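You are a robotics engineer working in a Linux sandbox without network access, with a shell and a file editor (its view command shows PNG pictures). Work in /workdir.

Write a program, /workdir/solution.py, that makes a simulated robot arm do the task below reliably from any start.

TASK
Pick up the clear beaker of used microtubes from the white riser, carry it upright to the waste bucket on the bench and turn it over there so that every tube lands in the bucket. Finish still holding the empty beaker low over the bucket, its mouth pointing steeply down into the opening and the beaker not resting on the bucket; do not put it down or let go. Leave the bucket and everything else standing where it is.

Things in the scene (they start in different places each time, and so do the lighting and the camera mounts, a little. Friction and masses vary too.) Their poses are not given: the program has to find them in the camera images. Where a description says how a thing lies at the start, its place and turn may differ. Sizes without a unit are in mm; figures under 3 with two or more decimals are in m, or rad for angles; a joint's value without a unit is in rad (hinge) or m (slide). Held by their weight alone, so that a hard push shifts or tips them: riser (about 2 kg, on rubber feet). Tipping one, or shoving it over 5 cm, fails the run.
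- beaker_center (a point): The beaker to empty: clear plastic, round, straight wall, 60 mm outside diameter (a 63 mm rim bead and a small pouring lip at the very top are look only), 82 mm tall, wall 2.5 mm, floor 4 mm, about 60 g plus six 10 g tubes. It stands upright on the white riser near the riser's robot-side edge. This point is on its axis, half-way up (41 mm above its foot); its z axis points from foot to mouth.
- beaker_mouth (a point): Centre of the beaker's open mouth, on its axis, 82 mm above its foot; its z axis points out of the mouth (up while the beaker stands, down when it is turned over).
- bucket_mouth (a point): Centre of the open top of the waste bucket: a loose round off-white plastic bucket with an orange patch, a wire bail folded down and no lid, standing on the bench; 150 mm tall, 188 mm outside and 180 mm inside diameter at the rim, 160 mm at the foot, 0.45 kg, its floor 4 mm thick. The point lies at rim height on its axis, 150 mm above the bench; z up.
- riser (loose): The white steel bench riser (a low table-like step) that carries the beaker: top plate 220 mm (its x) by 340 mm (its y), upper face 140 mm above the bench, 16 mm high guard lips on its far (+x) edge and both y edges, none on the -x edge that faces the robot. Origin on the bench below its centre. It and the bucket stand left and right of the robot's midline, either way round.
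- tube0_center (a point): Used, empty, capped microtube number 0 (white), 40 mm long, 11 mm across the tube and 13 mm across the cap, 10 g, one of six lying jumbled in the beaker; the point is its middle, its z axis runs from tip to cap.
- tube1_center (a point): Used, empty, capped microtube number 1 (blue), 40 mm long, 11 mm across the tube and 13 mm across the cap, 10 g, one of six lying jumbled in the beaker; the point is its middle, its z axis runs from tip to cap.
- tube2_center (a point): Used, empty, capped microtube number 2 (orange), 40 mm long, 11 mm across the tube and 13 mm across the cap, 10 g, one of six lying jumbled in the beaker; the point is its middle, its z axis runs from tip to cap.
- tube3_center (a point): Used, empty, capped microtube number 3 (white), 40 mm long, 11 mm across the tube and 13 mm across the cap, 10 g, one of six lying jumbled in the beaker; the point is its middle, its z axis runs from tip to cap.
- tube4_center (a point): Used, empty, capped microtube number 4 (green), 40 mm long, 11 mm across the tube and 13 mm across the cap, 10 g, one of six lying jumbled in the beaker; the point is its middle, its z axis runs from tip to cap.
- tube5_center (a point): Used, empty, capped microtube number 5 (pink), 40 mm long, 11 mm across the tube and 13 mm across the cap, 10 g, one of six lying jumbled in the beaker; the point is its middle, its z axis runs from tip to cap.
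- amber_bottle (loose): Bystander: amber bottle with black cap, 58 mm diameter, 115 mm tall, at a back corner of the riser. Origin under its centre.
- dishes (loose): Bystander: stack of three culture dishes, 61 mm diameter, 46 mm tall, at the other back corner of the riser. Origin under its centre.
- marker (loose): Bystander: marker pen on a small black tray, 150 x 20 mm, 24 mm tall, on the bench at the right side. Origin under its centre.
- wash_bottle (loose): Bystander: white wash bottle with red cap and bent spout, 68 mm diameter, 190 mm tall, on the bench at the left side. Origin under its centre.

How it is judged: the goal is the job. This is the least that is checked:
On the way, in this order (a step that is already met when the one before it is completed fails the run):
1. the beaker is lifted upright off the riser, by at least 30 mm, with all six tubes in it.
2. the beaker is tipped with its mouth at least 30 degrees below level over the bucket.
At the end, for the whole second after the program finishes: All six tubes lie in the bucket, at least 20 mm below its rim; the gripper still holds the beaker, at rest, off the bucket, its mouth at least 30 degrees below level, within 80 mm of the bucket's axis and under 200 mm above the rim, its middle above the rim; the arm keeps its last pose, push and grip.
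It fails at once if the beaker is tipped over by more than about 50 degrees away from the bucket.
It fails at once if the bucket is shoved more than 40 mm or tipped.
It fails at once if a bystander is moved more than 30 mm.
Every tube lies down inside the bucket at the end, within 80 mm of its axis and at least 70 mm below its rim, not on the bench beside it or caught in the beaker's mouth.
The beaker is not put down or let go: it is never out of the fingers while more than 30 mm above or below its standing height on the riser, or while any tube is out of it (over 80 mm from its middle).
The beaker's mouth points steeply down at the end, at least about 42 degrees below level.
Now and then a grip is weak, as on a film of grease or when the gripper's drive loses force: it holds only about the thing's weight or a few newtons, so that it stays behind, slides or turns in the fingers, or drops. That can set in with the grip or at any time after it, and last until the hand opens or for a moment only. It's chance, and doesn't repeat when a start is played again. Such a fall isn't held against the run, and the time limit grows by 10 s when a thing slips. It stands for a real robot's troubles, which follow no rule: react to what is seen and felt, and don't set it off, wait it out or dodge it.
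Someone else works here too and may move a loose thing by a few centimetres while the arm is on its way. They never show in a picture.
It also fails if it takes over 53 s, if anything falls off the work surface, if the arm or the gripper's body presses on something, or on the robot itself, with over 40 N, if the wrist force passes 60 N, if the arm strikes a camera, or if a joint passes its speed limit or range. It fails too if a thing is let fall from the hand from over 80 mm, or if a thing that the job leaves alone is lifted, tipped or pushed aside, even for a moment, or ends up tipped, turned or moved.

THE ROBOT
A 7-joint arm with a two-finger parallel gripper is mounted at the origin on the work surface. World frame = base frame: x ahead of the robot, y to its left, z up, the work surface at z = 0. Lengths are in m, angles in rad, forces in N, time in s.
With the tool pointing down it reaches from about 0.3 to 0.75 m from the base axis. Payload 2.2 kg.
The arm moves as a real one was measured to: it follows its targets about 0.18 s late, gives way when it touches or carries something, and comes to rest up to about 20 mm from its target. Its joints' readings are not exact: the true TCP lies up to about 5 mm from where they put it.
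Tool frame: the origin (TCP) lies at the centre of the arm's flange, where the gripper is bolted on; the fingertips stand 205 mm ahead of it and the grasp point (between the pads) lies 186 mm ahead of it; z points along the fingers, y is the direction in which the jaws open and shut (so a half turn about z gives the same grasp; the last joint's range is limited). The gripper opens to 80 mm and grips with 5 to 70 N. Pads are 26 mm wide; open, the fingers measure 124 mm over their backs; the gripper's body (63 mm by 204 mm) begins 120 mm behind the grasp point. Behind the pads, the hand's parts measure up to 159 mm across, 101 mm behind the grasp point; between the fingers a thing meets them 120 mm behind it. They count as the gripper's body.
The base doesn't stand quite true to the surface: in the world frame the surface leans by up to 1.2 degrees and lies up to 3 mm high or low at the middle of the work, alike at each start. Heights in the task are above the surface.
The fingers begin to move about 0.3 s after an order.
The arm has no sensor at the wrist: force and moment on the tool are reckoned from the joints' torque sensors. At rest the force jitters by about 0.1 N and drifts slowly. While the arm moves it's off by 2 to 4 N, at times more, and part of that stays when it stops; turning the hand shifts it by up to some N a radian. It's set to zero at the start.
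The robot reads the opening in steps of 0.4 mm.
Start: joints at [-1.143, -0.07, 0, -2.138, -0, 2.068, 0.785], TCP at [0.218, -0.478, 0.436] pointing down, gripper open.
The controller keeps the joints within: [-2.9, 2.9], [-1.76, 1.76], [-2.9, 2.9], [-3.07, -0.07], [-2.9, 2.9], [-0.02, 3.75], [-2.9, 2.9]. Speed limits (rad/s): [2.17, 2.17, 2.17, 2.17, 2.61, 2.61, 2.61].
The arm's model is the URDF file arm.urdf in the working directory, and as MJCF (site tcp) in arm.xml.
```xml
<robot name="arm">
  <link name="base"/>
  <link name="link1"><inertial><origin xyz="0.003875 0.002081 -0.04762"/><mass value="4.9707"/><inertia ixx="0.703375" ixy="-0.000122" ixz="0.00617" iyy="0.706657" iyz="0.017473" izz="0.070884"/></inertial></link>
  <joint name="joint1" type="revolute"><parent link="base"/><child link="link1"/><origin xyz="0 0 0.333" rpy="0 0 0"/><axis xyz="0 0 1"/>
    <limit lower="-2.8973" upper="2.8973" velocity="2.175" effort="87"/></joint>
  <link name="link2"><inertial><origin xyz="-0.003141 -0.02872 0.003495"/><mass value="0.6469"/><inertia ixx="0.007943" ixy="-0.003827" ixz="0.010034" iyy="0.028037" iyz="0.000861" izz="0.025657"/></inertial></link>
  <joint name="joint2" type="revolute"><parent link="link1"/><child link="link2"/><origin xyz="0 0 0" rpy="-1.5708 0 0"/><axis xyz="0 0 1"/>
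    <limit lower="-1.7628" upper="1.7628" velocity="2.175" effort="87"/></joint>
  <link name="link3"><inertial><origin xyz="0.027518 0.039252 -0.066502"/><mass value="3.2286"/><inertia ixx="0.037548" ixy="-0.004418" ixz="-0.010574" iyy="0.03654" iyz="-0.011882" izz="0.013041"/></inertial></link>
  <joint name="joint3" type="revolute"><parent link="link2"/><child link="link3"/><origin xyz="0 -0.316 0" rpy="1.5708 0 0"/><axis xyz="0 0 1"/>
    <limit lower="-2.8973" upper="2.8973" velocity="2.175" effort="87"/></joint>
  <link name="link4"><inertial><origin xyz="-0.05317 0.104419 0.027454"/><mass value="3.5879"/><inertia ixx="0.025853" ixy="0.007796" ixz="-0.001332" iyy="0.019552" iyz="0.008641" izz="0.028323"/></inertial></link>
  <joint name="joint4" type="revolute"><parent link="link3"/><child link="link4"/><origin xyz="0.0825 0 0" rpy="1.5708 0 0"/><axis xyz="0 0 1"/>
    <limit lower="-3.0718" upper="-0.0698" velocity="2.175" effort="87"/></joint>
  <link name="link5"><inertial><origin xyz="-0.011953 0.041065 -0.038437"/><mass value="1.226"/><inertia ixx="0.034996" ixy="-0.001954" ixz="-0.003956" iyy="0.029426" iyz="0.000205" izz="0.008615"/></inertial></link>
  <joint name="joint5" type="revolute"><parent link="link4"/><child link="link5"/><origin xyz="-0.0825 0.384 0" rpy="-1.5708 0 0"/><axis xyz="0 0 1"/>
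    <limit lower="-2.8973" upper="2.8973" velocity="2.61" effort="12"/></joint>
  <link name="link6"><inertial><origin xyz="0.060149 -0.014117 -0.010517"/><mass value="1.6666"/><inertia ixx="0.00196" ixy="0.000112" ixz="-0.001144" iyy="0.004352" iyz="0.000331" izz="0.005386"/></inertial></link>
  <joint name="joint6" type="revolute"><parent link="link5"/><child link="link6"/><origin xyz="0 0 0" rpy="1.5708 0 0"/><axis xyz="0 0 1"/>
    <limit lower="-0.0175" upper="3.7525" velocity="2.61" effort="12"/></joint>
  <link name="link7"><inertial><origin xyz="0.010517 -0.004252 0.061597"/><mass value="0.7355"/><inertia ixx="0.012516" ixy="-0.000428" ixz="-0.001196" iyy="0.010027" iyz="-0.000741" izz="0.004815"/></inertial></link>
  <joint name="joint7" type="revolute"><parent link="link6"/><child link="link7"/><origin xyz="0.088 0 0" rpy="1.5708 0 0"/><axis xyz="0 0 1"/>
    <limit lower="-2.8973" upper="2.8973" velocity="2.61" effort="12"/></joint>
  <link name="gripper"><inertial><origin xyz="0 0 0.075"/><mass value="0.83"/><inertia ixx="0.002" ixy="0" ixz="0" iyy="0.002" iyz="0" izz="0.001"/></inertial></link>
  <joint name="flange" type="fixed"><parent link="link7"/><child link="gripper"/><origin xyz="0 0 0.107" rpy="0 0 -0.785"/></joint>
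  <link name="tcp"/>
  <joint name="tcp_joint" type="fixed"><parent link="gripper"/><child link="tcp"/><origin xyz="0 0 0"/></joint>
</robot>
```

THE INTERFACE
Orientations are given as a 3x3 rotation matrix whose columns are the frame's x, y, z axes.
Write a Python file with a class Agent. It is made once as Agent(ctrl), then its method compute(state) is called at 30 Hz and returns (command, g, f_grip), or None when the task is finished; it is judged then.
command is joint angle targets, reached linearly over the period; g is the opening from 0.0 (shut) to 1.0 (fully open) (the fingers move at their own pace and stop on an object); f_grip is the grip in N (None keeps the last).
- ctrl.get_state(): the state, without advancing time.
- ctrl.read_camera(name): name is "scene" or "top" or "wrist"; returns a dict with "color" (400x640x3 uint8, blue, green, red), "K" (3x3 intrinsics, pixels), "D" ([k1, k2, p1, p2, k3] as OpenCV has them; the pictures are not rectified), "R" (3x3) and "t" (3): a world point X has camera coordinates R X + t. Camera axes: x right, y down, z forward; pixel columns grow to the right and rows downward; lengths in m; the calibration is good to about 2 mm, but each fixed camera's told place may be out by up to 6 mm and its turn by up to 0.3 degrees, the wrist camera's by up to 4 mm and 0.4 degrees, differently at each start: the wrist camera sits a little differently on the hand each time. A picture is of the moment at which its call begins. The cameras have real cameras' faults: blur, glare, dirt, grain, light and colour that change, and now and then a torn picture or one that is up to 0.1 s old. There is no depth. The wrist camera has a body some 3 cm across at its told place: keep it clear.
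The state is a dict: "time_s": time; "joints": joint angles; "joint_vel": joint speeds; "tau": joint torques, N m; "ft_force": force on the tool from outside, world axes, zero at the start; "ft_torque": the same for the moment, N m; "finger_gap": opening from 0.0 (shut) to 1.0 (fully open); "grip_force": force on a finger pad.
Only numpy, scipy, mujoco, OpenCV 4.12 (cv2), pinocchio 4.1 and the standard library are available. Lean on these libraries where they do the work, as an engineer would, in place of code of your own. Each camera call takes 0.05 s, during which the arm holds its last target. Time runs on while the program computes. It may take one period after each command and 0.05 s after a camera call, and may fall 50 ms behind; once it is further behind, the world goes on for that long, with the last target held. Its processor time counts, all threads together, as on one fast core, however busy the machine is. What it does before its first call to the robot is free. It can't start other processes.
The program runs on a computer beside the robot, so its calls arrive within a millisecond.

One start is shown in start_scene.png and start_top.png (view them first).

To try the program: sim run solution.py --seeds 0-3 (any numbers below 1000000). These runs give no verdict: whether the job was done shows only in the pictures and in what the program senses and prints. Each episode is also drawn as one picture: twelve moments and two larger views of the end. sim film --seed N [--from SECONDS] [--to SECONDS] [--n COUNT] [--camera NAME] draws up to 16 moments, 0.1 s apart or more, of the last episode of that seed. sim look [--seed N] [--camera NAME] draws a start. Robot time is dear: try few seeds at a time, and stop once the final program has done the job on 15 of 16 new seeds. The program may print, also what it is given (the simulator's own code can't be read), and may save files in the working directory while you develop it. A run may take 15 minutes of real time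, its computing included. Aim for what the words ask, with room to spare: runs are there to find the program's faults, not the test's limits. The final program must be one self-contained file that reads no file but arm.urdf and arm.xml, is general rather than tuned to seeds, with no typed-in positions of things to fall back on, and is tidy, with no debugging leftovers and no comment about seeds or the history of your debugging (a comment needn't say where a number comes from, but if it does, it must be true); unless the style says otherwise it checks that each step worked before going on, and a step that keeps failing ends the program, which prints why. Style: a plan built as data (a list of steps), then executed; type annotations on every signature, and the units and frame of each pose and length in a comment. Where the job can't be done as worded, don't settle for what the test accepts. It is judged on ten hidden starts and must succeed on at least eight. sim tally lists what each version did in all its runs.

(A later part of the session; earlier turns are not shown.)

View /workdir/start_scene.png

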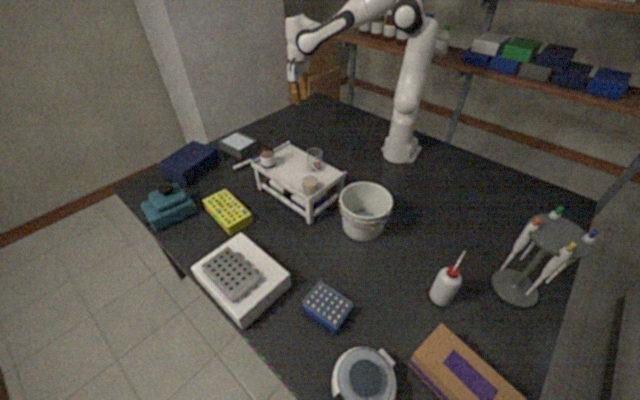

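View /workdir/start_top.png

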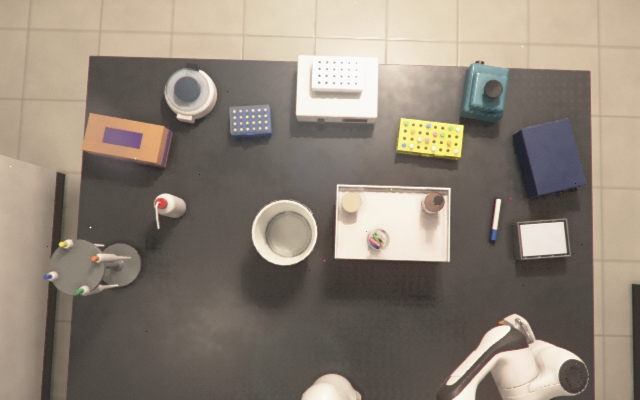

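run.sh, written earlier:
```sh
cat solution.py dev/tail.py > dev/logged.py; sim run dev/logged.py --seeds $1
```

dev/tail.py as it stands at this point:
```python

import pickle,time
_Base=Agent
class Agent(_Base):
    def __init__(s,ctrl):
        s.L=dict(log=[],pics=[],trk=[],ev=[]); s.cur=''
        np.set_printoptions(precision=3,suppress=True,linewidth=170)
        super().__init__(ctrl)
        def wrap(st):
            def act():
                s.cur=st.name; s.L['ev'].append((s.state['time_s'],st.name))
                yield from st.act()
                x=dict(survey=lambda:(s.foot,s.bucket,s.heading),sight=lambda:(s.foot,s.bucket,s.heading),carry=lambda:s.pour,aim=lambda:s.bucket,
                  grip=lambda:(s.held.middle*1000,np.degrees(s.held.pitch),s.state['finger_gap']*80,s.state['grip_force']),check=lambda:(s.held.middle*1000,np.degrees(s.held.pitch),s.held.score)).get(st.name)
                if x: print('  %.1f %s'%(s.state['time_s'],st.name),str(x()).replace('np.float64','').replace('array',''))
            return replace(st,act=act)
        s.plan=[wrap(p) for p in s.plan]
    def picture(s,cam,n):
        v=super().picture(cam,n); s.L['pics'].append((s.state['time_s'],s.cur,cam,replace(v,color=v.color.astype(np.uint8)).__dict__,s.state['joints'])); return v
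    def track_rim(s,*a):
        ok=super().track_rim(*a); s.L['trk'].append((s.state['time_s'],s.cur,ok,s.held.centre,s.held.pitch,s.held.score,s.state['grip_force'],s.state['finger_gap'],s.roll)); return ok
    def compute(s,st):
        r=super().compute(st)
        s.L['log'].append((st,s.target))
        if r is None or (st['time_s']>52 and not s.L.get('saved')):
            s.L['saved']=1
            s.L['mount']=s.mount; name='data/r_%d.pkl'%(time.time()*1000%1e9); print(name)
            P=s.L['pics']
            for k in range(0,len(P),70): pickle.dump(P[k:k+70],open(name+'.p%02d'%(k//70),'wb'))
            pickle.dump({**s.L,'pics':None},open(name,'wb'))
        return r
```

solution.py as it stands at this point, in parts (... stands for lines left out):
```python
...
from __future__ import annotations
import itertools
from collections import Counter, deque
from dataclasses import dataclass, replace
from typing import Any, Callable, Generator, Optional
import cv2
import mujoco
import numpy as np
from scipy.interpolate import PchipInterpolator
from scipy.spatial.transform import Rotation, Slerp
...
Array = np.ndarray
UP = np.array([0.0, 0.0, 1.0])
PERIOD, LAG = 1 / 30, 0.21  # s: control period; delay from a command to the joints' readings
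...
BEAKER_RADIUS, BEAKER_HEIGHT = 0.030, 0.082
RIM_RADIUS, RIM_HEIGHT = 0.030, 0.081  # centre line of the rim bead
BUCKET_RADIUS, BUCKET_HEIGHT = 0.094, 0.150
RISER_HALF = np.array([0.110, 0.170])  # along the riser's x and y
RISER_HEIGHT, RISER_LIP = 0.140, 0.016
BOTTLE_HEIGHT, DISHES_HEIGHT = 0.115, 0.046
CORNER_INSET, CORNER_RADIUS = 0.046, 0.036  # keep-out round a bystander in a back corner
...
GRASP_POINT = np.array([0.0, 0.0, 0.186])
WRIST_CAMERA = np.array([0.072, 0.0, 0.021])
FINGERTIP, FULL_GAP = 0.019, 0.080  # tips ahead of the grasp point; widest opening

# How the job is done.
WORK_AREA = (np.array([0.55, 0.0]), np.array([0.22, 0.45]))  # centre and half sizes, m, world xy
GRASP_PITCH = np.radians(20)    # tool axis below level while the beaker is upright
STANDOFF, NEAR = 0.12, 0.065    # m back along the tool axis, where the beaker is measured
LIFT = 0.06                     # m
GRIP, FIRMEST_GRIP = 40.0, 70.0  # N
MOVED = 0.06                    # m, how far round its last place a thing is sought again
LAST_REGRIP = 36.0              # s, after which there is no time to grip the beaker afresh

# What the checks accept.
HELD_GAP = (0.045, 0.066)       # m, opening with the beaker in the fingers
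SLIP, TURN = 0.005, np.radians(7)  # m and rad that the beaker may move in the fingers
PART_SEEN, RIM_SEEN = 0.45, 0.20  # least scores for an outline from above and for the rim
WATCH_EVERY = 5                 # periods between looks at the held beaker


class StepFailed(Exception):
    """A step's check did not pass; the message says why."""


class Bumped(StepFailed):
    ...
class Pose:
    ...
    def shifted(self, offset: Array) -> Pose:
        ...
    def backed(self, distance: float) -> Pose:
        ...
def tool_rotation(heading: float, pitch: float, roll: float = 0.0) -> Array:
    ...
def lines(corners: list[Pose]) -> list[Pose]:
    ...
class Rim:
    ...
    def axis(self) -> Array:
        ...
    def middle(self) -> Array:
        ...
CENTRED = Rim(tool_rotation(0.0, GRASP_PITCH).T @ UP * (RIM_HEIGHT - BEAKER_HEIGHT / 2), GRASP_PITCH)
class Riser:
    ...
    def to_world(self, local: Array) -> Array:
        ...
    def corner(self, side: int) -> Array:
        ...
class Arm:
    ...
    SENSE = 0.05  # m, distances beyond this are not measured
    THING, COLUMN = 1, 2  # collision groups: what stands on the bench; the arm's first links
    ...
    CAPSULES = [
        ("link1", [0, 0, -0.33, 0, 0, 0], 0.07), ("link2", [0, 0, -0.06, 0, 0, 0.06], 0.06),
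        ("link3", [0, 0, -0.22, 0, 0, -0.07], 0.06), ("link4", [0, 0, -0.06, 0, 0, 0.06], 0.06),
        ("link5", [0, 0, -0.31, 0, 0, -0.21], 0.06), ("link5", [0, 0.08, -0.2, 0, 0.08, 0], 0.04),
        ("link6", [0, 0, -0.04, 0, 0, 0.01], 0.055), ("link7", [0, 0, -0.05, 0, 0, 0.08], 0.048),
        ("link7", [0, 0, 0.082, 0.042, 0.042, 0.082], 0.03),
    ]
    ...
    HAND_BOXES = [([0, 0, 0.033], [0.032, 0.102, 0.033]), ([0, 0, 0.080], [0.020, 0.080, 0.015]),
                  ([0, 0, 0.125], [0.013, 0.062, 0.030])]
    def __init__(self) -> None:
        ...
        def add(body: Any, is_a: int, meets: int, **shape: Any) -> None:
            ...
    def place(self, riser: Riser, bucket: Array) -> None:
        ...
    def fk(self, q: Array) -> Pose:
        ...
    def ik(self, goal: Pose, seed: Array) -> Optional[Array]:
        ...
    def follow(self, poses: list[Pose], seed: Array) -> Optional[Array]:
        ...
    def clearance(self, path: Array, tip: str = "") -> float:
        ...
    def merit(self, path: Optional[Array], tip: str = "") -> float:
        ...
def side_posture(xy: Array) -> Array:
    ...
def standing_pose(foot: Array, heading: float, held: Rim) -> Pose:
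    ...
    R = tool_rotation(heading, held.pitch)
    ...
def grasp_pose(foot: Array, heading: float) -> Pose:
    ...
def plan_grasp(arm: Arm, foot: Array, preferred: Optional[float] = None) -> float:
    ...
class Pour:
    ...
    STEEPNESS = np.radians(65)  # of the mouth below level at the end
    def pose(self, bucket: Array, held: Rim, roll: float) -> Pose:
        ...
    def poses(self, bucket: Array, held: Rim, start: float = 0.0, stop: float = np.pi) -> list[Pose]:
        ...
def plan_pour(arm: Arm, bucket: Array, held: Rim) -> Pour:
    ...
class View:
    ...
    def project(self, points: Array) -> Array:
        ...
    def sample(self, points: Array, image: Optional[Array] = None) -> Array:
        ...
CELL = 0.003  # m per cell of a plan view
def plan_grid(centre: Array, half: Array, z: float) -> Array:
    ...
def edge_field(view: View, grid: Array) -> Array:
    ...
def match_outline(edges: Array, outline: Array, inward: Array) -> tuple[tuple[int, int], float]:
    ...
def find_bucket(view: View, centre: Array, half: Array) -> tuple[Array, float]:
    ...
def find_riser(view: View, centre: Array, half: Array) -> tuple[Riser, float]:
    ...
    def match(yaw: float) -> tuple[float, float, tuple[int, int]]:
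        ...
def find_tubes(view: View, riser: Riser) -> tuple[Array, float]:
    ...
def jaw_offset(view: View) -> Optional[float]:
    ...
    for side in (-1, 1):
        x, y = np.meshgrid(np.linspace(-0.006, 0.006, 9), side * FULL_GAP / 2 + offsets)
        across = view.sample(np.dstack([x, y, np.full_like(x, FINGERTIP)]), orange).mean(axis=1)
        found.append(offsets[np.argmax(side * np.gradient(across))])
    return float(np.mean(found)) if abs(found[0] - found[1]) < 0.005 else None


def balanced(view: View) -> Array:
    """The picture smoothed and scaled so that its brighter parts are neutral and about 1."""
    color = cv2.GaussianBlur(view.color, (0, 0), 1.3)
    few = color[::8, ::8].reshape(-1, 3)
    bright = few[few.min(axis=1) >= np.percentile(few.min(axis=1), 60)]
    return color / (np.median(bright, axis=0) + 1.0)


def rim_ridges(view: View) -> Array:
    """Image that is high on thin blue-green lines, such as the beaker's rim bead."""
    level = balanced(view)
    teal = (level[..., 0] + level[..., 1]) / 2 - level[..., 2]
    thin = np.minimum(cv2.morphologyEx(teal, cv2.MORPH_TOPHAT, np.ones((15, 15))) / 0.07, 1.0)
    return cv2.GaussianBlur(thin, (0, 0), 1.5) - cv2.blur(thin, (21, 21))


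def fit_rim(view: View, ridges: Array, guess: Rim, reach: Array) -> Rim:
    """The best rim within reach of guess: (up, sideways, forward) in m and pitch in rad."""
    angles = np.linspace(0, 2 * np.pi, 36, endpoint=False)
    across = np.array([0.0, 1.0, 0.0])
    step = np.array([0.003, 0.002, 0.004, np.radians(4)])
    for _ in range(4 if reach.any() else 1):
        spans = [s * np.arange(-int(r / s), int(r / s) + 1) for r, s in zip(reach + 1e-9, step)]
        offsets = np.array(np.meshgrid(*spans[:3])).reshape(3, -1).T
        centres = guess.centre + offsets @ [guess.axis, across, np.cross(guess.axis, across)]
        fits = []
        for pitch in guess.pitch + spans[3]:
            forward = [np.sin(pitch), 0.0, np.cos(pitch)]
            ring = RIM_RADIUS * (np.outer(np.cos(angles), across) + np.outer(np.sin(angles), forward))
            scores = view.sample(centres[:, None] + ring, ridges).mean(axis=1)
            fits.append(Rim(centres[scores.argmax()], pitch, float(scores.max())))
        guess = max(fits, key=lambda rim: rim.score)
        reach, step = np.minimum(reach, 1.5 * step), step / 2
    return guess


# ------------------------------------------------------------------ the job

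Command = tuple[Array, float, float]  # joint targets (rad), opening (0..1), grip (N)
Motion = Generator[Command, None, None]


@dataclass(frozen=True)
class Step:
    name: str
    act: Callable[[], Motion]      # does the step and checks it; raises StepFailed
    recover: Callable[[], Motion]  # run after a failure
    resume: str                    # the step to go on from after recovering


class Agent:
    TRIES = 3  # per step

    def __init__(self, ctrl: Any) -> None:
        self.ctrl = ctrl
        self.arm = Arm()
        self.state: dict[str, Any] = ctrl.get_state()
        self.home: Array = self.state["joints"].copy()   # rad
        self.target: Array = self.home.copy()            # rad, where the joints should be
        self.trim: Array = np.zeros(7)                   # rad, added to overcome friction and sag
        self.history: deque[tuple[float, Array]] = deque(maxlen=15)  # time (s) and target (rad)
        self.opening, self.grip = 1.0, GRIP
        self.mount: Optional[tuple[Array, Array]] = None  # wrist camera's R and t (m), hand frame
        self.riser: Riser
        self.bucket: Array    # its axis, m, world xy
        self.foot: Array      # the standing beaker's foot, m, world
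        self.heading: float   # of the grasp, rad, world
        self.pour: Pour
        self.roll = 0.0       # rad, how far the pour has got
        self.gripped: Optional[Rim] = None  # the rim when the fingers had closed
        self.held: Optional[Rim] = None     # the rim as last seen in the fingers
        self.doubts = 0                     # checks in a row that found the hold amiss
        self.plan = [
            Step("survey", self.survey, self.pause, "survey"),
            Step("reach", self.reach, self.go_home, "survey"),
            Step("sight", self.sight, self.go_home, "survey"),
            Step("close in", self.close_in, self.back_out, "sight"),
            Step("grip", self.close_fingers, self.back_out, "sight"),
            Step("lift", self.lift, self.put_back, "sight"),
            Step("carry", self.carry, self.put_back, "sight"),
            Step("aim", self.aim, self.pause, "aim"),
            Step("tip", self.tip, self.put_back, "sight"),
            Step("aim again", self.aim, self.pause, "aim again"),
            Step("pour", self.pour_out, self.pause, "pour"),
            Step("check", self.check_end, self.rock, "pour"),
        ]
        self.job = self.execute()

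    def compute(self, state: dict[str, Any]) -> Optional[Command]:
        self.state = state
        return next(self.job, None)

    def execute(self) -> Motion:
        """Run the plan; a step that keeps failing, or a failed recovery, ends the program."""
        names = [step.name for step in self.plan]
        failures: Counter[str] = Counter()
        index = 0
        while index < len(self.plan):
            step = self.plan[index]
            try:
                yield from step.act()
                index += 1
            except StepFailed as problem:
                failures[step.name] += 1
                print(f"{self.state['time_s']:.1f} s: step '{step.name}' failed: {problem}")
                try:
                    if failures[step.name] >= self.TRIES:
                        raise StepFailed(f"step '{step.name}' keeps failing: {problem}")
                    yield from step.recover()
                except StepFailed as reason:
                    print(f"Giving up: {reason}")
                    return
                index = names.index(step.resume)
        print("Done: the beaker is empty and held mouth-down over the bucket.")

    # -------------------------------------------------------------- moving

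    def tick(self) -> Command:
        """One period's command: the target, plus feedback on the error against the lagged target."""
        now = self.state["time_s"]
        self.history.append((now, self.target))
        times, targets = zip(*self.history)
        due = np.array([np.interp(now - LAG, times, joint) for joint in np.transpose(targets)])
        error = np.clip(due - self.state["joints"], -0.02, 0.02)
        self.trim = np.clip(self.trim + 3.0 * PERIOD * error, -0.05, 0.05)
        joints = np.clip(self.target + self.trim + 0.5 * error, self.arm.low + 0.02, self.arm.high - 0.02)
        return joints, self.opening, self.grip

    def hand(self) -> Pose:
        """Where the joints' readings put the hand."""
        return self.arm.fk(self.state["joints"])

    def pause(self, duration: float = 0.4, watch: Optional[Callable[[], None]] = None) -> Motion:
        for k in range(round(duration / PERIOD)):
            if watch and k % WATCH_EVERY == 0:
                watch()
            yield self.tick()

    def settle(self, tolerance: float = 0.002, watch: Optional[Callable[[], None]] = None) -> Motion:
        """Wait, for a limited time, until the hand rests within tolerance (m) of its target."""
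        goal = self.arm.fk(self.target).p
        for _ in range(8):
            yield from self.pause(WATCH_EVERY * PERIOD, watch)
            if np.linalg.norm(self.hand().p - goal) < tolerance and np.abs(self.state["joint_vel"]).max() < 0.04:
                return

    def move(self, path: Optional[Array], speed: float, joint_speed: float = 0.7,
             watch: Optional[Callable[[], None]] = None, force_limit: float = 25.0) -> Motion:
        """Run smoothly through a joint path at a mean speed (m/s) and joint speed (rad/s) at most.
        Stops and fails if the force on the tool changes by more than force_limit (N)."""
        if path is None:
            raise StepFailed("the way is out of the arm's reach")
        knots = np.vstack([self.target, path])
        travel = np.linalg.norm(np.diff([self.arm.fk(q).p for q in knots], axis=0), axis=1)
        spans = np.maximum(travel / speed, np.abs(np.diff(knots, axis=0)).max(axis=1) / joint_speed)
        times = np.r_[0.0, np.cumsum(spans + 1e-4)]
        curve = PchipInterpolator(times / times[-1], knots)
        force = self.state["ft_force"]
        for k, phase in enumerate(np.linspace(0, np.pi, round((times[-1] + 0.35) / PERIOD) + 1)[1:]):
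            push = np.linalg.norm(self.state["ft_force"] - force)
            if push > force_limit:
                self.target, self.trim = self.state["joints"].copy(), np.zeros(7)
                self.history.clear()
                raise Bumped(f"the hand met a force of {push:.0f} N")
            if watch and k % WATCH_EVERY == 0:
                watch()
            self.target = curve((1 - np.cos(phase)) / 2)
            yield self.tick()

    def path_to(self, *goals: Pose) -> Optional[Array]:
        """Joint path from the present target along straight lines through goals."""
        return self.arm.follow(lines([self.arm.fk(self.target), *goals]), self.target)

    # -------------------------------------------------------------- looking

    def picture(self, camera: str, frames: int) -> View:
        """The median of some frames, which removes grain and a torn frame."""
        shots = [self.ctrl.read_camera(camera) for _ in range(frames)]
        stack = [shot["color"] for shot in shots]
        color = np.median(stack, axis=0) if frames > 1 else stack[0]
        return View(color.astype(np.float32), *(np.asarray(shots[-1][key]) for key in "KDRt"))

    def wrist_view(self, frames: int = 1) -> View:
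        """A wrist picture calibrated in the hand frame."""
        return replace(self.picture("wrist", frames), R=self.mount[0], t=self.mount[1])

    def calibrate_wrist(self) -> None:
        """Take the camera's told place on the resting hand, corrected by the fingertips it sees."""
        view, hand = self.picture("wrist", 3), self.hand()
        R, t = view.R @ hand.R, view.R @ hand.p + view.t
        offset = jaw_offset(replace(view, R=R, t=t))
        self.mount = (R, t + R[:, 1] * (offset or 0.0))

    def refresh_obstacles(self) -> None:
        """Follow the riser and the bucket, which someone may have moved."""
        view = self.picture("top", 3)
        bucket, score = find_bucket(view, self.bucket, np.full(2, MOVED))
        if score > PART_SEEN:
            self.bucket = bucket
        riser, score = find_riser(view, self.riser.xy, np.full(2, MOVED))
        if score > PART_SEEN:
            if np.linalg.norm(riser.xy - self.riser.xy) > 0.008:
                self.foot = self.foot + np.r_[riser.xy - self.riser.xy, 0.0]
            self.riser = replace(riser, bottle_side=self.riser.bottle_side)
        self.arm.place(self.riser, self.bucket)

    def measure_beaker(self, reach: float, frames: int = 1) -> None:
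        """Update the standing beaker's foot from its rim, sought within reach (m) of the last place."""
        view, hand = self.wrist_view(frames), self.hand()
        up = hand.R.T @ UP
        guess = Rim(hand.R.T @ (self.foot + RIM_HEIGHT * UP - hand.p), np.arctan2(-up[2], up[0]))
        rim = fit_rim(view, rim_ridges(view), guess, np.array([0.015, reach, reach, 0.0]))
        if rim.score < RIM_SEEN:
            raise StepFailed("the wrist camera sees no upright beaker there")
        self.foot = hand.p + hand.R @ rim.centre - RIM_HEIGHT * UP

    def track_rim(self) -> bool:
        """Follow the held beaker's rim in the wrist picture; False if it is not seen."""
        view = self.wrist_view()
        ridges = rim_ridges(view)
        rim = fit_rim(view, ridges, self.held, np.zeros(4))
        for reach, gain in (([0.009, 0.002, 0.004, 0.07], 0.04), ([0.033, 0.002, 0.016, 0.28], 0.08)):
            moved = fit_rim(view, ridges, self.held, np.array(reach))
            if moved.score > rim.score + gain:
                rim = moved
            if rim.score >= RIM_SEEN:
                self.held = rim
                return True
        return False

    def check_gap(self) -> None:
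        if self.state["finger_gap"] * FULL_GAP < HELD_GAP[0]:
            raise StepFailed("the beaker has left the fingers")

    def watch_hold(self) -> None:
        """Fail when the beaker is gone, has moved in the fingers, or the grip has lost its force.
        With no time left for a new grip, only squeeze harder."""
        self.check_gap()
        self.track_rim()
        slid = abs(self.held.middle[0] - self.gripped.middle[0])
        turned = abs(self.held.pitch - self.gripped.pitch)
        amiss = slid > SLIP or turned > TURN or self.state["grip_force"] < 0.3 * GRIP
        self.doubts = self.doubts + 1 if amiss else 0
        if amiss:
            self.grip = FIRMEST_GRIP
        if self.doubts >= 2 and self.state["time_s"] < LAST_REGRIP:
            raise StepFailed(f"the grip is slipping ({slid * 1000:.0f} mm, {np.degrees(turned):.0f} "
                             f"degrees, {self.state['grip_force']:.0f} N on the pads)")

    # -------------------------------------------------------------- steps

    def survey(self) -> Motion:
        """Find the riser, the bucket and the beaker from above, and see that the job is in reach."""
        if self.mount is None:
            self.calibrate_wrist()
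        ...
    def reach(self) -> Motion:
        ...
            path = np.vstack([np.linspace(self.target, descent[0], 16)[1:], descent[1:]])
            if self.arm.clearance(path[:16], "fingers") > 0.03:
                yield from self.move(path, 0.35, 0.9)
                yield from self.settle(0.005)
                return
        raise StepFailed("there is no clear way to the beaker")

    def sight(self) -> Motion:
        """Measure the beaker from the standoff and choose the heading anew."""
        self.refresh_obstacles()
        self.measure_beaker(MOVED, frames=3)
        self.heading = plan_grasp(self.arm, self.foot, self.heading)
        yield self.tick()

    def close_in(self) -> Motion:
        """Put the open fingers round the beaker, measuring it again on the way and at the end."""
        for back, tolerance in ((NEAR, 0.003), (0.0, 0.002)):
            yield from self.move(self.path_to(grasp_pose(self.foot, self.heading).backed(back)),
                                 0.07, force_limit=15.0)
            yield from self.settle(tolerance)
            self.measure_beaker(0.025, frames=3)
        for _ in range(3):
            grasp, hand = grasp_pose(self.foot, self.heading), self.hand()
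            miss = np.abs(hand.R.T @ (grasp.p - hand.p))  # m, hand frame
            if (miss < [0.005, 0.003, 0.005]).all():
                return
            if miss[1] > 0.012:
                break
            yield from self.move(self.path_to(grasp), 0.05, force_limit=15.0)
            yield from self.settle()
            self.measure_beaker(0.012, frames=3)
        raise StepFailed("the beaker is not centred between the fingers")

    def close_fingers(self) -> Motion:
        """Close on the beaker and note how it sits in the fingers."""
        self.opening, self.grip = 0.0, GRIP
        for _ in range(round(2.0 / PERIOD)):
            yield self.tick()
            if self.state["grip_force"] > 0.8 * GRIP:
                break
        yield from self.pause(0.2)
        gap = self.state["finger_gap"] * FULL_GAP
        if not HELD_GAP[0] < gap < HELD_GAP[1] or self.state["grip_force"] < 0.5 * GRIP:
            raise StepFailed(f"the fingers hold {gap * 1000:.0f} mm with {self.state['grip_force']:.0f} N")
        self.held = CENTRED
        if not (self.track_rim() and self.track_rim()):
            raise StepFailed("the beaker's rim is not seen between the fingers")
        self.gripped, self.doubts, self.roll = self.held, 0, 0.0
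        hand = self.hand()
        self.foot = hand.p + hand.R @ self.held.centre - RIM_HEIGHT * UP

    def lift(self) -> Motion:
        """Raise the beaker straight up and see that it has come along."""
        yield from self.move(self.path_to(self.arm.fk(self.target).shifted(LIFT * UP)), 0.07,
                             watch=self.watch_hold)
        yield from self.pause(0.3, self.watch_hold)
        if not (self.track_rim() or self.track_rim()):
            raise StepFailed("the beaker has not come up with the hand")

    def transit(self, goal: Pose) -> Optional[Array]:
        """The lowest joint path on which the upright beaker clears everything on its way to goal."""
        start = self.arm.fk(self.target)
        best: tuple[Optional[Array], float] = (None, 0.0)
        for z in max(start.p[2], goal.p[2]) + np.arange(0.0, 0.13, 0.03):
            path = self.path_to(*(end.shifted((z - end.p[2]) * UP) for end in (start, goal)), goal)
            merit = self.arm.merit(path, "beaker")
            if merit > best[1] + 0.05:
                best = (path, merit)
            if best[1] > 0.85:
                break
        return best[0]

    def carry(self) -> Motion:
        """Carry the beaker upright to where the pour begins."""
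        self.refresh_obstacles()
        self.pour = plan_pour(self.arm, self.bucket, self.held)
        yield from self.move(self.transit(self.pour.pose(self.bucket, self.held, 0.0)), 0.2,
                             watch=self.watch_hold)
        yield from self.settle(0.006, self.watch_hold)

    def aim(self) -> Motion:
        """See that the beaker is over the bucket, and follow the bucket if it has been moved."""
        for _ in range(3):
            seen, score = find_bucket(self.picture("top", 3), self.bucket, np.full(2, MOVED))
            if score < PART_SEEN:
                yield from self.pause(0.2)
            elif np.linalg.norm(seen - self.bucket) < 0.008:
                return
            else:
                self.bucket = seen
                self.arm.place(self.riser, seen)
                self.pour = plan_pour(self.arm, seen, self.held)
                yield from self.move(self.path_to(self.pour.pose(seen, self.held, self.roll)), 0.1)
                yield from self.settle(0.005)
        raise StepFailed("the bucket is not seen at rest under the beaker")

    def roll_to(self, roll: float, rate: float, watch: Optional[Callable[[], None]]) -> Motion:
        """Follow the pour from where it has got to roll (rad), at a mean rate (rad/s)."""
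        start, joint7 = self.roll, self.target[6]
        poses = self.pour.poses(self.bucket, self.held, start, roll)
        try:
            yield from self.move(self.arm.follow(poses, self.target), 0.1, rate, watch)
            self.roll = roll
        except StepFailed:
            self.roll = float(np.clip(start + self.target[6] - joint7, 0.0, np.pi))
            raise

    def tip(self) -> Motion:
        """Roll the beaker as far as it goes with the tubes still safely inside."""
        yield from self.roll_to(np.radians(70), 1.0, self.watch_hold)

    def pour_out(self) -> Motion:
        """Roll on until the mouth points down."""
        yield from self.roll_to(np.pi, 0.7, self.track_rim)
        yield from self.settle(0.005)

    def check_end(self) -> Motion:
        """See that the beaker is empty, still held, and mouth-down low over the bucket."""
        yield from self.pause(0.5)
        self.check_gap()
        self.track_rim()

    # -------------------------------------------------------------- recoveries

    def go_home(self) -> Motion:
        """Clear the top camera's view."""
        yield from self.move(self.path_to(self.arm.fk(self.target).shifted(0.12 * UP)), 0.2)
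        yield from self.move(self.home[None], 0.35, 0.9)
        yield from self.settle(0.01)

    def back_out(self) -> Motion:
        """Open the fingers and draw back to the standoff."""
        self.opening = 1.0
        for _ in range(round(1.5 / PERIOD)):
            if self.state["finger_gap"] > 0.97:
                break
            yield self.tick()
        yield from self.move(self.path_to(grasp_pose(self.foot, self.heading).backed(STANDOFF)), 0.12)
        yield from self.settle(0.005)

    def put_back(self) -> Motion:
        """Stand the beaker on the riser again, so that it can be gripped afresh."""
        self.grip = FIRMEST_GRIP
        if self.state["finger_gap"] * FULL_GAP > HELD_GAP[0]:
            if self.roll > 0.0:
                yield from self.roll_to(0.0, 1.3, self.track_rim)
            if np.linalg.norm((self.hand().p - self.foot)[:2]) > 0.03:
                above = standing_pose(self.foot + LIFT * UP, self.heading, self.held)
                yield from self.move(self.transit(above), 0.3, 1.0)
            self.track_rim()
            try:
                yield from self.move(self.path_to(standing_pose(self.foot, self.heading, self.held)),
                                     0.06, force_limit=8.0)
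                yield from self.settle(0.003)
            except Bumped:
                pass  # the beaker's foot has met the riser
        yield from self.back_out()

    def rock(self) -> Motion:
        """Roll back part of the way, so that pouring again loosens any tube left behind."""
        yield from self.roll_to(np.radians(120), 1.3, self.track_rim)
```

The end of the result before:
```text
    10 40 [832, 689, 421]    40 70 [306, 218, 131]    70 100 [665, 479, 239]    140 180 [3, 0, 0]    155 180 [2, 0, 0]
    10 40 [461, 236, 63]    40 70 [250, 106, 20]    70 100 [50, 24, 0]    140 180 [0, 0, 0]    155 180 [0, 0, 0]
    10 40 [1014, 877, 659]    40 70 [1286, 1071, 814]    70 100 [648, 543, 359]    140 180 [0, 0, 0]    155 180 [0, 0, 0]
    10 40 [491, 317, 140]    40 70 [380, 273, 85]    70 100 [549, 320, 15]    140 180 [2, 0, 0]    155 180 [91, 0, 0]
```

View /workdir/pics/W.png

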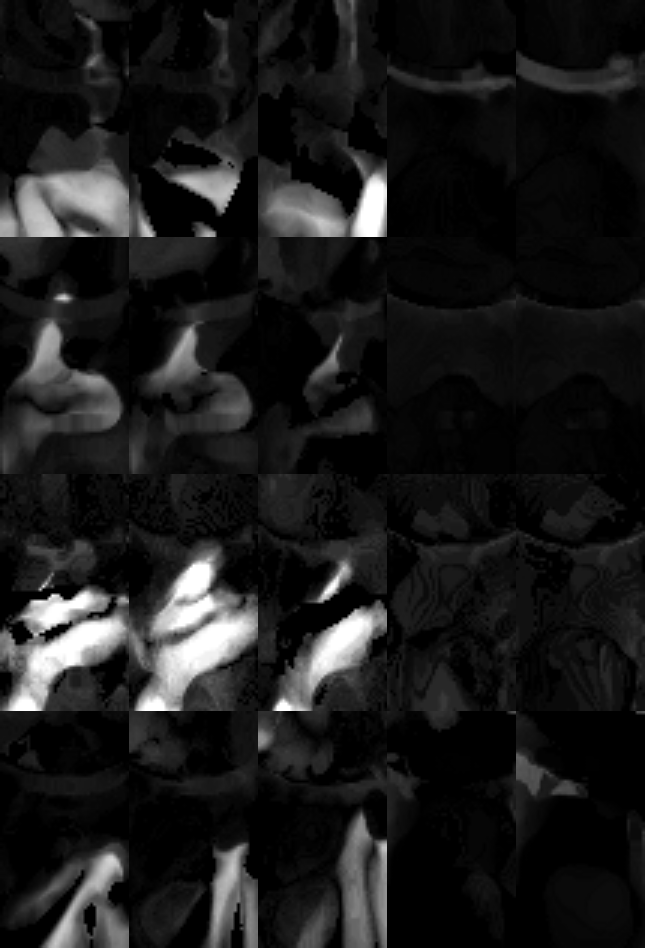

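```bash
cd /workdir; python - <<'E'
s=open('solution.py').read()
def rep(a,b):
    global s
    assert s.count(a)>=1,a
    s=s.replace(a,b)
def between(a,b,new):
    global s
    i=s.index(a); j=s.index(b,i) if b else len(s); s=s[:i]+new+s[j:]
between("def balanced","    teal = (level",'''def rim_ridges(view: View) -> Array:
    """Image that is high on thin blue-green lines, such as the beaker's rim bead."""
    color = cv2.GaussianBlur(view.color, (0, 0), 1.3)
    few = color[::8, ::8].reshape(-1, 3)
    grey = few.min(axis=1)
    low, high = np.percentile(grey, [45, 75])
    level = color / (np.median(few[(grey >= low) & (grey <= high)], axis=0) + 1.0)  # white balance
''')
rep('''

# ------------------------------------------------------------------ the job''','''

def leftover_area(views: tuple[View, View], held: Rim) -> float:
    """Area (m^2) of colour that stays put inside the beaker while the background turns between
    two wrist pictures. It shows coloured tubes, not a white one on its own."""
    cell = 0.001  # m
    along, across = np.meshgrid(np.arange(-0.078, 0, cell), np.arange(-0.021, 0.021, cell))
    inside = held.centre + along[..., None] * held.axis + across[..., None] * [0.0, 1.0, 0.0]
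    tints = []
    for view in views:
        unmarked = cv2.medianBlur(view.color.astype(np.uint8), 17)  # without the printed scale
        tint = np.log(view.sample(inside, unmarked) + 10.0)
        tint -= tint.mean(axis=2, keepdims=True)
        tints.append(tint - np.median(tint, axis=(0, 1)))
    coloured = np.linalg.norm(tints, axis=3).min(axis=0) > 0.09
    return float((coloured & ((tints[0] * tints[1]).sum(axis=2) > 0)).sum() * cell ** 2)


# ------------------------------------------------------------------ the job''')
between("LAST_REGRIP =","WATCH_EVERY =",'''LAST_REGRIP = 33.0              # s, after which there is no time to put the beaker back

# What the checks accept.
HELD_GAP = (0.045, 0.066)       # m, opening with the beaker in the fingers
WEAK_GRIP = 0.75 * GRIP         # N on a pad
SLIP, TURN = 0.007, np.radians(10)  # m and rad that the beaker may move in the fingers
OUTLINE_SEEN = 0.40             # least score for the riser or the bucket seen from above
RIM_SEEN = 0.20                 # least score for the beaker's rim
LEFTOVER = 60e-6                # m^2 of colour in the beaker that counts as a tube
''')
rep("PART_SEEN","OUTLINE_SEEN")
rep("    TRIES = 3  # per step","    TRIES = 5  # per step")
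rep("        self.roll = 0.0       # rad, how far the pour has got\n","")
rep("        self.doubts = 0  ","        self.view: View                     # the wrist picture it was last sought in\n        self.mid_pour: View                 # a wrist picture from before the end of the roll\n        self.doubts = 0  ")
between("        self.plan = [","        self.job =",'''        self.plan = [
            Step("survey", self.survey, recover=self.pause, resume="survey"),
            Step("reach", self.reach, recover=self.go_home, resume="survey"),
            Step("sight", self.sight, recover=self.go_home, resume="survey"),
            Step("close in", self.close_in, recover=self.back_out, resume="sight"),
            Step("centre", self.centre, recover=self.back_out, resume="sight"),
            Step("grip", self.close_fingers, recover=self.open_fingers, resume="centre"),
            Step("lift", self.lift, recover=self.put_back, resume="centre"),
            Step("carry", self.carry, recover=self.put_back, resume="centre"),
            Step("aim", self.aim, recover=self.pause, resume="aim"),
            Step("tip", self.tip, recover=self.pause, resume="aim"),
            Step("aim again", self.aim, recover=self.pause, resume="aim again"),
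            Step("pour", self.pour_out, recover=self.pause, resume="aim again"),
            Step("check", self.check_end, recover=self.roll_back, resume="aim again"),
        ]
''')
rep('''        print("Done: the beaker is empty and held mouth-down over the bucket.")''','''        print("Done: the beaker looks empty and is held mouth-down over the bucket.")''')
rep('''    def pause(self''','''    def roll(self) -> float:
        """How far (rad, 0..pi) the target has the hand rolled over."""
        R = self.arm.fk(self.target).R
        return float(np.arctan2(max(-R[2, 1], 0.0), R[2, 0]))

    def holding(self) -> bool:
        return HELD_GAP[0] < self.state["finger_gap"] * FULL_GAP < HELD_GAP[1]

    def pause(self''')
between("    def refresh_obstacles","    def measure_beaker",'''    def follow_bucket(self, view: View) -> None:
        """Find the bucket again, as someone may have moved it; a hidden one keeps its last place."""
        bucket, score = find_bucket(view, self.bucket, np.full(2, MOVED))
        if score > OUTLINE_SEEN:
            self.bucket = bucket
        self.arm.place(self.riser, self.bucket)

    def follow_obstacles(self) -> None:
        """Find the riser and the bucket again."""
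        view = self.picture("top", 3)
        riser, score = find_riser(view, self.riser.xy, np.full(2, MOVED))
        if score > OUTLINE_SEEN:
            self.riser = replace(riser, bottle_side=self.riser.bottle_side)
        self.follow_bucket(view)

''')
rep("def measure_beaker(self, reach: float, frames: int = 1)","def measure_beaker(self, reach: float)")
rep("view, hand = self.wrist_view(frames), self.hand()","view, hand = self.wrist_view(3), self.hand()")
rep("np.array([0.015, reach, reach, 0.0]))\n        if rim.score < RIM_SEEN:","np.array([0.015, reach, reach, 0.0]))\n        if rim.score < RIM_SEEN + 0.03:")
rep("        view = self.wrist_view()\n        ridges","        view = self.view = self.wrist_view()\n        ridges")
between("    def check_gap","    # -------------------------------------------------------------- steps",'''    def check_hold(self) -> str:
        """Look at and feel the hold, and fail if the beaker is gone. If it slips, squeeze harder
        and say how; otherwise return an empty string."""
        if not self.holding():
            raise StepFailed("the beaker has left the fingers")
        self.track_rim()
        slid = abs(self.held.middle[0] - self.gripped.middle[0])
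        turned = abs(self.held.pitch - self.gripped.pitch)
        force = self.state["grip_force"]
        if slid < SLIP and turned < TURN and force > WEAK_GRIP:
            return ""
        self.grip = FIRMEST_GRIP
        return f"{slid * 1000:.0f} mm, {np.degrees(turned):.0f} degrees, {force:.0f} N on a pad"

    def watch_upright(self) -> None:
        """Fail on a slipping grip, so that the beaker is put back. Over the bucket it is safer to
        go on, as tipping and emptying the beaker take the load off the grip."""
        slip = self.check_hold()
        self.doubts = self.doubts + 1 if slip else 0
        at_bucket = np.linalg.norm(self.hand().p[:2] - self.bucket) < BUCKET_RADIUS
        if self.doubts >= 2 and not at_bucket and self.state["time_s"] < LAST_REGRIP:
            raise StepFailed(f"the grip is slipping ({slip})")

    def watch_pour(self) -> None:
        """Follow the beaker in the fingers, and keep a picture to tell it from its background."""
        self.check_hold()
        if self.roll() < np.radians(160):
            self.mid_pour = self.view

''')
between("    def sight(",None,'''    def sight(self) -> Motion:
        """Measure the beaker from the standoff and choose the heading anew."""
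        self.follow_obstacles()
        self.measure_beaker(MOVED)
        self.heading = plan_grasp(self.arm, self.foot, self.heading)
        yield self.tick()

    def close_in(self) -> Motion:
        """Line the open fingers up just short of the beaker, then slide them round it."""
        for _ in range(3):
            planned = self.foot
            yield from self.move(self.path_to(grasp_pose(planned, self.heading).backed(NEAR)), 0.08,
                                 force_limit=TOUCH)
            yield from self.settle(0.003)
            self.measure_beaker(0.04)
            if np.linalg.norm(self.foot - planned) < 0.008:
                yield from self.move(self.path_to(grasp_pose(self.foot, self.heading)), 0.07,
                                     force_limit=TOUCH)
                yield from self.settle()
                self.follow_obstacles()
                return
        raise StepFailed("the beaker's place does not repeat between looks")

    def centre(self) -> Motion:
        """See that the beaker's middle is between the pads, and correct the hand if it is not."""
        for _ in range(4):
            if (self.grasp_error() > [0.045, 0.015, 0.025]).any():
                break
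            self.measure_beaker(0.016)
            if (self.grasp_error() < [0.005, 0.003, 0.006]).all():
                return
            yield from self.move(self.path_to(grasp_pose(self.foot, self.heading)), 0.05,
                                 force_limit=TOUCH)
            yield from self.settle()
        raise StepFailed("the beaker is not between the fingers")

    def grasp_error(self) -> Array:
        """Distances (m) from the grasp point to the standing beaker's middle, along the tool axes."""
        hand = self.hand()
        return np.abs(hand.R.T @ (grasp_pose(self.foot, self.heading).p - hand.p))

    def close_fingers(self) -> Motion:
        """Close on the beaker and note how it sits in the fingers."""
        self.opening, self.grip = 0.0, GRIP
        for _ in range(round(1.2 / PERIOD)):
            yield self.tick()
            if self.state["grip_force"] > WEAK_GRIP:
                break
        yield from self.pause(0.2)
        self.held = CENTRED
        seen = self.track_rim() or self.track_rim()
        yield self.tick()
        if not self.holding() or self.state["grip_force"] < WEAK_GRIP:
            raise StepFailed(f"the fingers hold {self.state['finger_gap'] * FULL_GAP * 1000:.0f} mm "
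                             f"with {self.state['grip_force']:.0f} N")
        if not seen:
            raise StepFailed("the beaker's rim is not seen between the fingers")
        self.gripped, self.doubts = self.held, 0
        hand = self.hand()
        self.foot = hand.p + hand.R @ self.held.centre - RIM_HEIGHT * UP

    def lift(self) -> Motion:
        """Raise the beaker straight up and see that it comes along."""
        yield from self.move(self.path_to(self.arm.fk(self.target).shifted(LIFT * UP)), 0.08,
                             watch=self.watch_upright)
        yield from self.pause(LAG, self.watch_upright)

    def transit(self, goal: Pose, tip: str) -> Optional[Array]:
        """The lowest joint path to goal that leaves room round the arm and the tip of the hand."""
        start = self.arm.fk(self.target)
        best: tuple[Optional[Array], float] = (None, 0.0)
        for z in max(start.p[2], goal.p[2]) + np.arange(0.0, 0.13, 0.03):
            path = self.path_to(*(end.shifted((z - end.p[2]) * UP) for end in (start, goal)), goal)
            merit = self.arm.merit(path, tip)
            if merit > best[1] + 0.05:
                best = (path, merit)
            if best[1] > 0.85:
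                break
        return best[0]

    def carry(self) -> Motion:
        """Carry the beaker upright to where the pour begins."""
        self.pour = plan_pour(self.arm, self.bucket, self.held)
        path = self.transit(self.pour.pose(self.bucket, self.held, 0.0), "beaker")
        yield from self.move(path, 0.22, watch=self.watch_upright)
        yield from self.pause(LAG, self.watch_upright)

    def mouth(self) -> tuple[Array, Array]:
        """The centre of the held beaker's mouth (m, world) and the way it points (world)."""
        hand = self.hand()
        return hand.p + hand.R @ self.held.centre, hand.R @ self.held.axis

    def aim(self) -> Motion:
        """See that the beaker's mouth is over the bucket, and follow a bucket that has been moved."""
        for _ in range(3):
            planned = self.bucket
            self.follow_bucket(self.picture("top", 3))
            yield self.tick()
            moved = np.linalg.norm(self.bucket - planned) > 0.010
            if not moved and np.linalg.norm(self.mouth()[0][:2] - self.bucket) < 0.035:
                return
            self.pour = plan_pour(self.arm, self.bucket, self.held)
            goal = self.pour.pose(self.bucket, self.held, self.roll())
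            yield from self.move(self.path_to(goal), 0.1, watch=self.watch_pour)
            yield from self.settle(0.005)
        raise StepFailed("the beaker's mouth does not come over the bucket")

    def roll_to(self, roll: float, rate: float) -> Motion:
        """Follow the pour from where it has got to roll (rad), at a mean rate (rad/s)."""
        poses = self.pour.poses(self.bucket, self.held, self.roll(), roll)
        yield from self.move(self.arm.follow(poses, self.target), 0.1, rate, self.watch_pour)

    def tip(self) -> Motion:
        """Roll the beaker as far as it goes with the tubes still safely inside."""
        yield from self.roll_to(np.radians(70), 1.0)

    def pour_out(self) -> Motion:
        """Roll on until the mouth points down."""
        yield from self.roll_to(np.pi, 0.7)
        yield from self.settle(0.005)

    def check_end(self) -> Motion:
        """See that the beaker is empty, still held, and mouth-down low over the bucket."""
        yield from self.pause(0.3)
        self.follow_bucket(self.picture("top", 3))
        self.check_hold()
        mouth, axis = self.mouth()
        if leftover_area((self.mid_pour, self.view), self.held) > LEFTOVER:
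            raise StepFailed("a tube is still in the beaker")
        if -axis[2] < np.sin(np.radians(50)):
            raise StepFailed("the beaker's mouth does not point steeply down")
        if np.linalg.norm(mouth[:2] - self.bucket) > 0.045 or not 0.0 < mouth[2] - BUCKET_HEIGHT < 0.15:
            raise StepFailed("the beaker's mouth is not low over the bucket")

    # -------------------------------------------------------------- recoveries

    def go_home(self) -> Motion:
        """Clear the top camera's view."""
        yield from self.move(self.path_to(self.arm.fk(self.target).shifted(0.12 * UP)), 0.2)
        yield from self.move(self.home[None], 0.35, 0.9)
        yield from self.settle(0.01)

    def open_fingers(self) -> Motion:
        self.opening = 1.0
        for _ in range(round(2.0 / PERIOD)):
            yield self.tick()
            if self.state["finger_gap"] > 0.97:
                return
        raise StepFailed("the fingers do not open")

    def back_out(self) -> Motion:
        """Take the open hand back to the standoff."""
        standoff = grasp_pose(self.foot, self.heading).backed(STANDOFF)
        nearby = np.linalg.norm((self.hand().p - self.foot)[:2]) < STANDOFF + 0.02
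        path = self.path_to(standoff) if nearby else self.transit(standoff, "fingers")
        yield from self.move(path, 0.15)
        yield from self.settle(0.005)

    def put_back(self) -> Motion:
        """Stand the beaker on the riser again and open the fingers, ready for a fresh grip."""
        if self.holding() and np.linalg.norm((self.hand().p - self.foot)[:2]) > 0.02:
            above = standing_pose(self.foot + 0.04 * UP, self.heading, self.held)
            yield from self.move(self.transit(above, "beaker"), 0.25, watch=self.track_rim)
        try:
            for height, speed in ((0.012, 0.1), (0.0, 0.04)):  # m above the riser, m/s
                if self.holding():
                    self.track_rim()
                    goal = standing_pose(self.foot + height * UP, self.heading, self.held)
                    yield from self.move(self.path_to(goal), speed, force_limit=TOUCH)
        except Bumped:
            pass  # the beaker's foot has met the riser
        yield from self.pause(LAG)
        yield from self.open_fingers()

    def roll_back(self) -> Motion:
        """Roll back part of the way, so that pouring again loosens any tube left behind."""
        yield from self.roll_to(np.radians(120), 1.3)
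''')
rep("MOVED = 0.06 ","TOUCH = 12.0                    # N on the tool that stops a move close to the beaker\nMOVED = 0.06 ")
rep("Optional[Callable[[], None]]","Optional[Watch]")
rep("Motion = Generator[Command, None, None]\n","Motion = Generator[Command, None, None]\nWatch = Callable[[], object]          # called now and then during a motion; may raise StepFailed\n")
open('solution.py','w').write(s)
s=open('dev/tail.py').read()
rep("s.state['finger_gap'],s.roll))","s.state['finger_gap'],s.roll()))")
rep("s.held.score)).get","round(s.held.score,2),'mouth',(s.mouth()[0]-np.r_[s.bucket,.15])*1000,'steep %.0f'%np.degrees(np.arcsin(-s.mouth()[1][2])),'left',leftover_area((s.mid_pour,s.view),s.held)*1e6,'minF %.0f'%min(x[6] for x in s.L['trk']),'lost',sum(not x[2] for x in s.L['trk']))).get")
rep(",aim=lambda:s.bucket",",aim=lambda:s.bucket")
open('dev/tail.py','w').write(s)
E
sh dev/run.sh 7-12
```

```text
seed 7: ran (21.62 s, 0.72 s of it while the program computed)
  peaks (forces smoothed over 0.04 s; joint_speed as a share of its limit): {'wrist_N': 1.88, 'joint_speed': 0.48}
  printed:
      0.6 survey (([ 0.601, -0.089,  0.14 ]), ([0.58 , 0.234]), (0.6382172916838804))
      4.8 sight (([ 0.601, -0.083,  0.136]), ([0.58 , 0.234]), (0.6382172916838804))
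      8.9 grip (([ 1.553,  0.25 , -6.512]), (18.5), 56.57341614906832, 39.99091112287715)
      13.3 carry Pour(heading=(1.1688736529250607), height=0.085, rise=0.0, shift=0.0)
      13.5 aim [0.577 0.234]
      20.0 check (([ 1.553,  0.25 , -6.512]), (18.5), 0.43, 'mouth', ([ 2.134,  3.806, 48.413]), 'steep 65', 'left', 0.0, 'minF 40', 'lost', 0)
    Done: the beaker looks empty and is held mouth-down over the bucket.
    data/r_222313427.pkl
seed 8: ran (41.94 s, 0.64 s of it while the program computed)
  peaks (forces smoothed over 0.04 s; joint_speed as a share of its limit): {'wrist_N': 1.73, 'joint_speed': 0.49}
  printed:
      0.6 survey (([0.466, 0.147, 0.14 ]), ([ 0.541, -0.234]), (1.090446409818271))
      4.8 sight (([0.463, 0.154, 0.138]), ([ 0.538, -0.234]), (1.090446409818271))
    9.2 s: step 'grip' failed: the fingers hold 58 mm with 3 N
      10.8 grip (([ 0.958, -0.25 , -0.713]), (19.5), 55.44944099378882, 39.98639541794546)
      15.7 carry Pour(heading=(0.3751348978873775), height=0.085, rise=0.0, shift=0.0)
      15.9 aim [ 0.544 -0.234]
    22.4 s: step 'check' failed: a tube is still in the beaker
    27.0 s: step 'check' failed: a tube is still in the beaker
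    31.4 s: step 'check' failed: a tube is still in the beaker
    35.9 s: step 'check' failed: a tube is still in the beaker
    40.4 s: step 'check' failed: a tube is still in the beaker
    Giving up: step 'check' keeps failing: a tube is still in the beaker
    data/r_222376068.pkl
seed 9: ran (40.35 s, 0.72 s of it while the program computed)
  peaks (forces smoothed over 0.04 s; joint_speed as a share of its limit): {'wrist_N': 2.05, 'joint_speed': 0.5}
  printed:
      0.7 survey (([ 0.578, -0.109,  0.14 ]), ([0.634, 0.201]), (0.5983564800768736))
      4.8 sight (([ 0.573, -0.106,  0.14 ]), ([0.634, 0.201]), (0.5983564800768736))
      8.8 grip (([0., 0., 0.]), (20.0), 56.57341614906832, 39.99113167868927)
      13.6 carry Pour(heading=(0.6560766259384875), height=0.085, rise=0.0, shift=0.0)
      13.8 aim [0.634 0.204]
    20.4 s: step 'check' failed: a tube is still in the beaker
    25.0 s: step 'check' failed: a tube is still in the beaker
    29.6 s: step 'check' failed: a tube is still in the beaker
    34.1 s: step 'check' failed: a tube is still in the beaker
    38.7 s: step 'check' failed: a tube is still in the beaker
    Giving up: step 'check' keeps failing: a tube is still in the beaker
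    data/r_222369808.pkl
seed 10: ran (23.97 s, 0.72 s of it while the program computed)
  peaks (forces smoothed over 0.04 s; joint_speed as a share of its limit): {'wrist_N': 1.96, 'joint_speed': 0.49}
  printed:
      0.6 survey (([0.646, 0.237, 0.14 ]), ([ 0.586, -0.294]), (0.8746322907359341))
      4.8 sight (([0.647, 0.23 , 0.135]), ([ 0.589, -0.294]), (0.8746322907359341))
      8.9 grip (([ 1.454,  0.25 , -2.511]), (19.5), 57.32273291925466, 39.992411406710744)
      15.6 carry Pour(heading=(0.3224299021182198), height=0.085, rise=0.0, shift=0.0)
      15.8 aim [ 0.586 -0.294]
      22.3 check (([0.551, 2.5  , 3.728]), (18.999999999999996), 0.26, 'mouth', ([11.621,  3.278, 48.492]), 'steep 65', 'left', 46.0, 'minF 40', 'lost', 6)
    Done: the beaker looks empty and is held mouth-down over the bucket.
    data/r_222320772.pkl
seed 11: ran (30.27 s, 0.71 s of it while the program computed)
  peaks (forces smoothed over 0.04 s; joint_speed as a share of its limit): {'wrist_N': 2.18, 'joint_speed': 0.49}
  printed:
      0.7 survey (([0.519, 0.295, 0.14 ]), ([ 0.502, -0.225]), (0.8658027369284744))
      5.4 sight (([0.531, 0.292, 0.13 ]), ([ 0.502, -0.225]), (0.8509021250645719))
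      11.9 grip (([ 0.212, -0.25 , -3.802]), (20.0), 57.32273291925466, 39.99148671515286)
    12.3 s: step 'lift' failed: the grip is slipping (0 mm, 0 degrees, 25 N on a pad)
      15.3 grip (([-0.581, -0.5  , -6.013]), (19.5), 55.44944099378882, 40.00114155001938)
      22.0 carry Pour(heading=(0.36403615493090524), height=0.085, rise=0.0, shift=0.0)
      22.2 aim [ 0.505 -0.225]
      28.7 check (([-0.414, -0.75 , -4.981]), (20.499999999999996), 0.42, 'mouth', ([ 0.896,  0.311, 49.481]), 'steep 64', 'left', 53.0, 'minF 25', 'lost', 0)
    Done: the beaker looks empty and is held mouth-down over the bucket.
    data/r_222395620.pkl
seed 12: ran (22.38 s, 0.58 s of it while the program computed)
  peaks (forces smoothed over 0.04 s; joint_speed as a share of its limit): {'wrist_N': 1.75, 'joint_speed': 0.48}
  printed:
      0.6 survey (([ 0.621, -0.255,  0.14 ]), ([0.52 , 0.195]), (0.047376798904005535))
      4.8 sight (([ 0.621, -0.256,  0.143]), ([0.52 , 0.195]), (0.047376798904005535))
      8.8 grip (([0., 0., 0.]), (20.0), 56.94807453416149, 39.998229844495654)
      14.1 carry Pour(heading=(1.1441688336680205), height=0.085, rise=0.0, shift=0.0)
      14.3 aim [0.52  0.195]
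      20.8 check (([ 1.224,  0.25 , -2.981]), (21.0), 0.44, 'mouth', ([-0.184,  4.416, 49.045]), 'steep 63', 'left', 41.0, 'minF 40', 'lost', 0)
    Done: the beaker looks empty and is held mouth-down over the bucket.
    data/r_222380531.pkl
seed 7 drawn, picture: /workdir/pics/film_26_7.png
seed 8 drawn, picture: /workdir/pics/film_26_8.png
seed 9 drawn, picture: /workdir/pics/film_26_9.png
seed 10 drawn, picture: /workdir/pics/film_26_10.png
seed 11 drawn, picture: /workdir/pics/film_26_11.png
seed 12 drawn, picture: /workdir/pics/film_26_12.png
6 run
```

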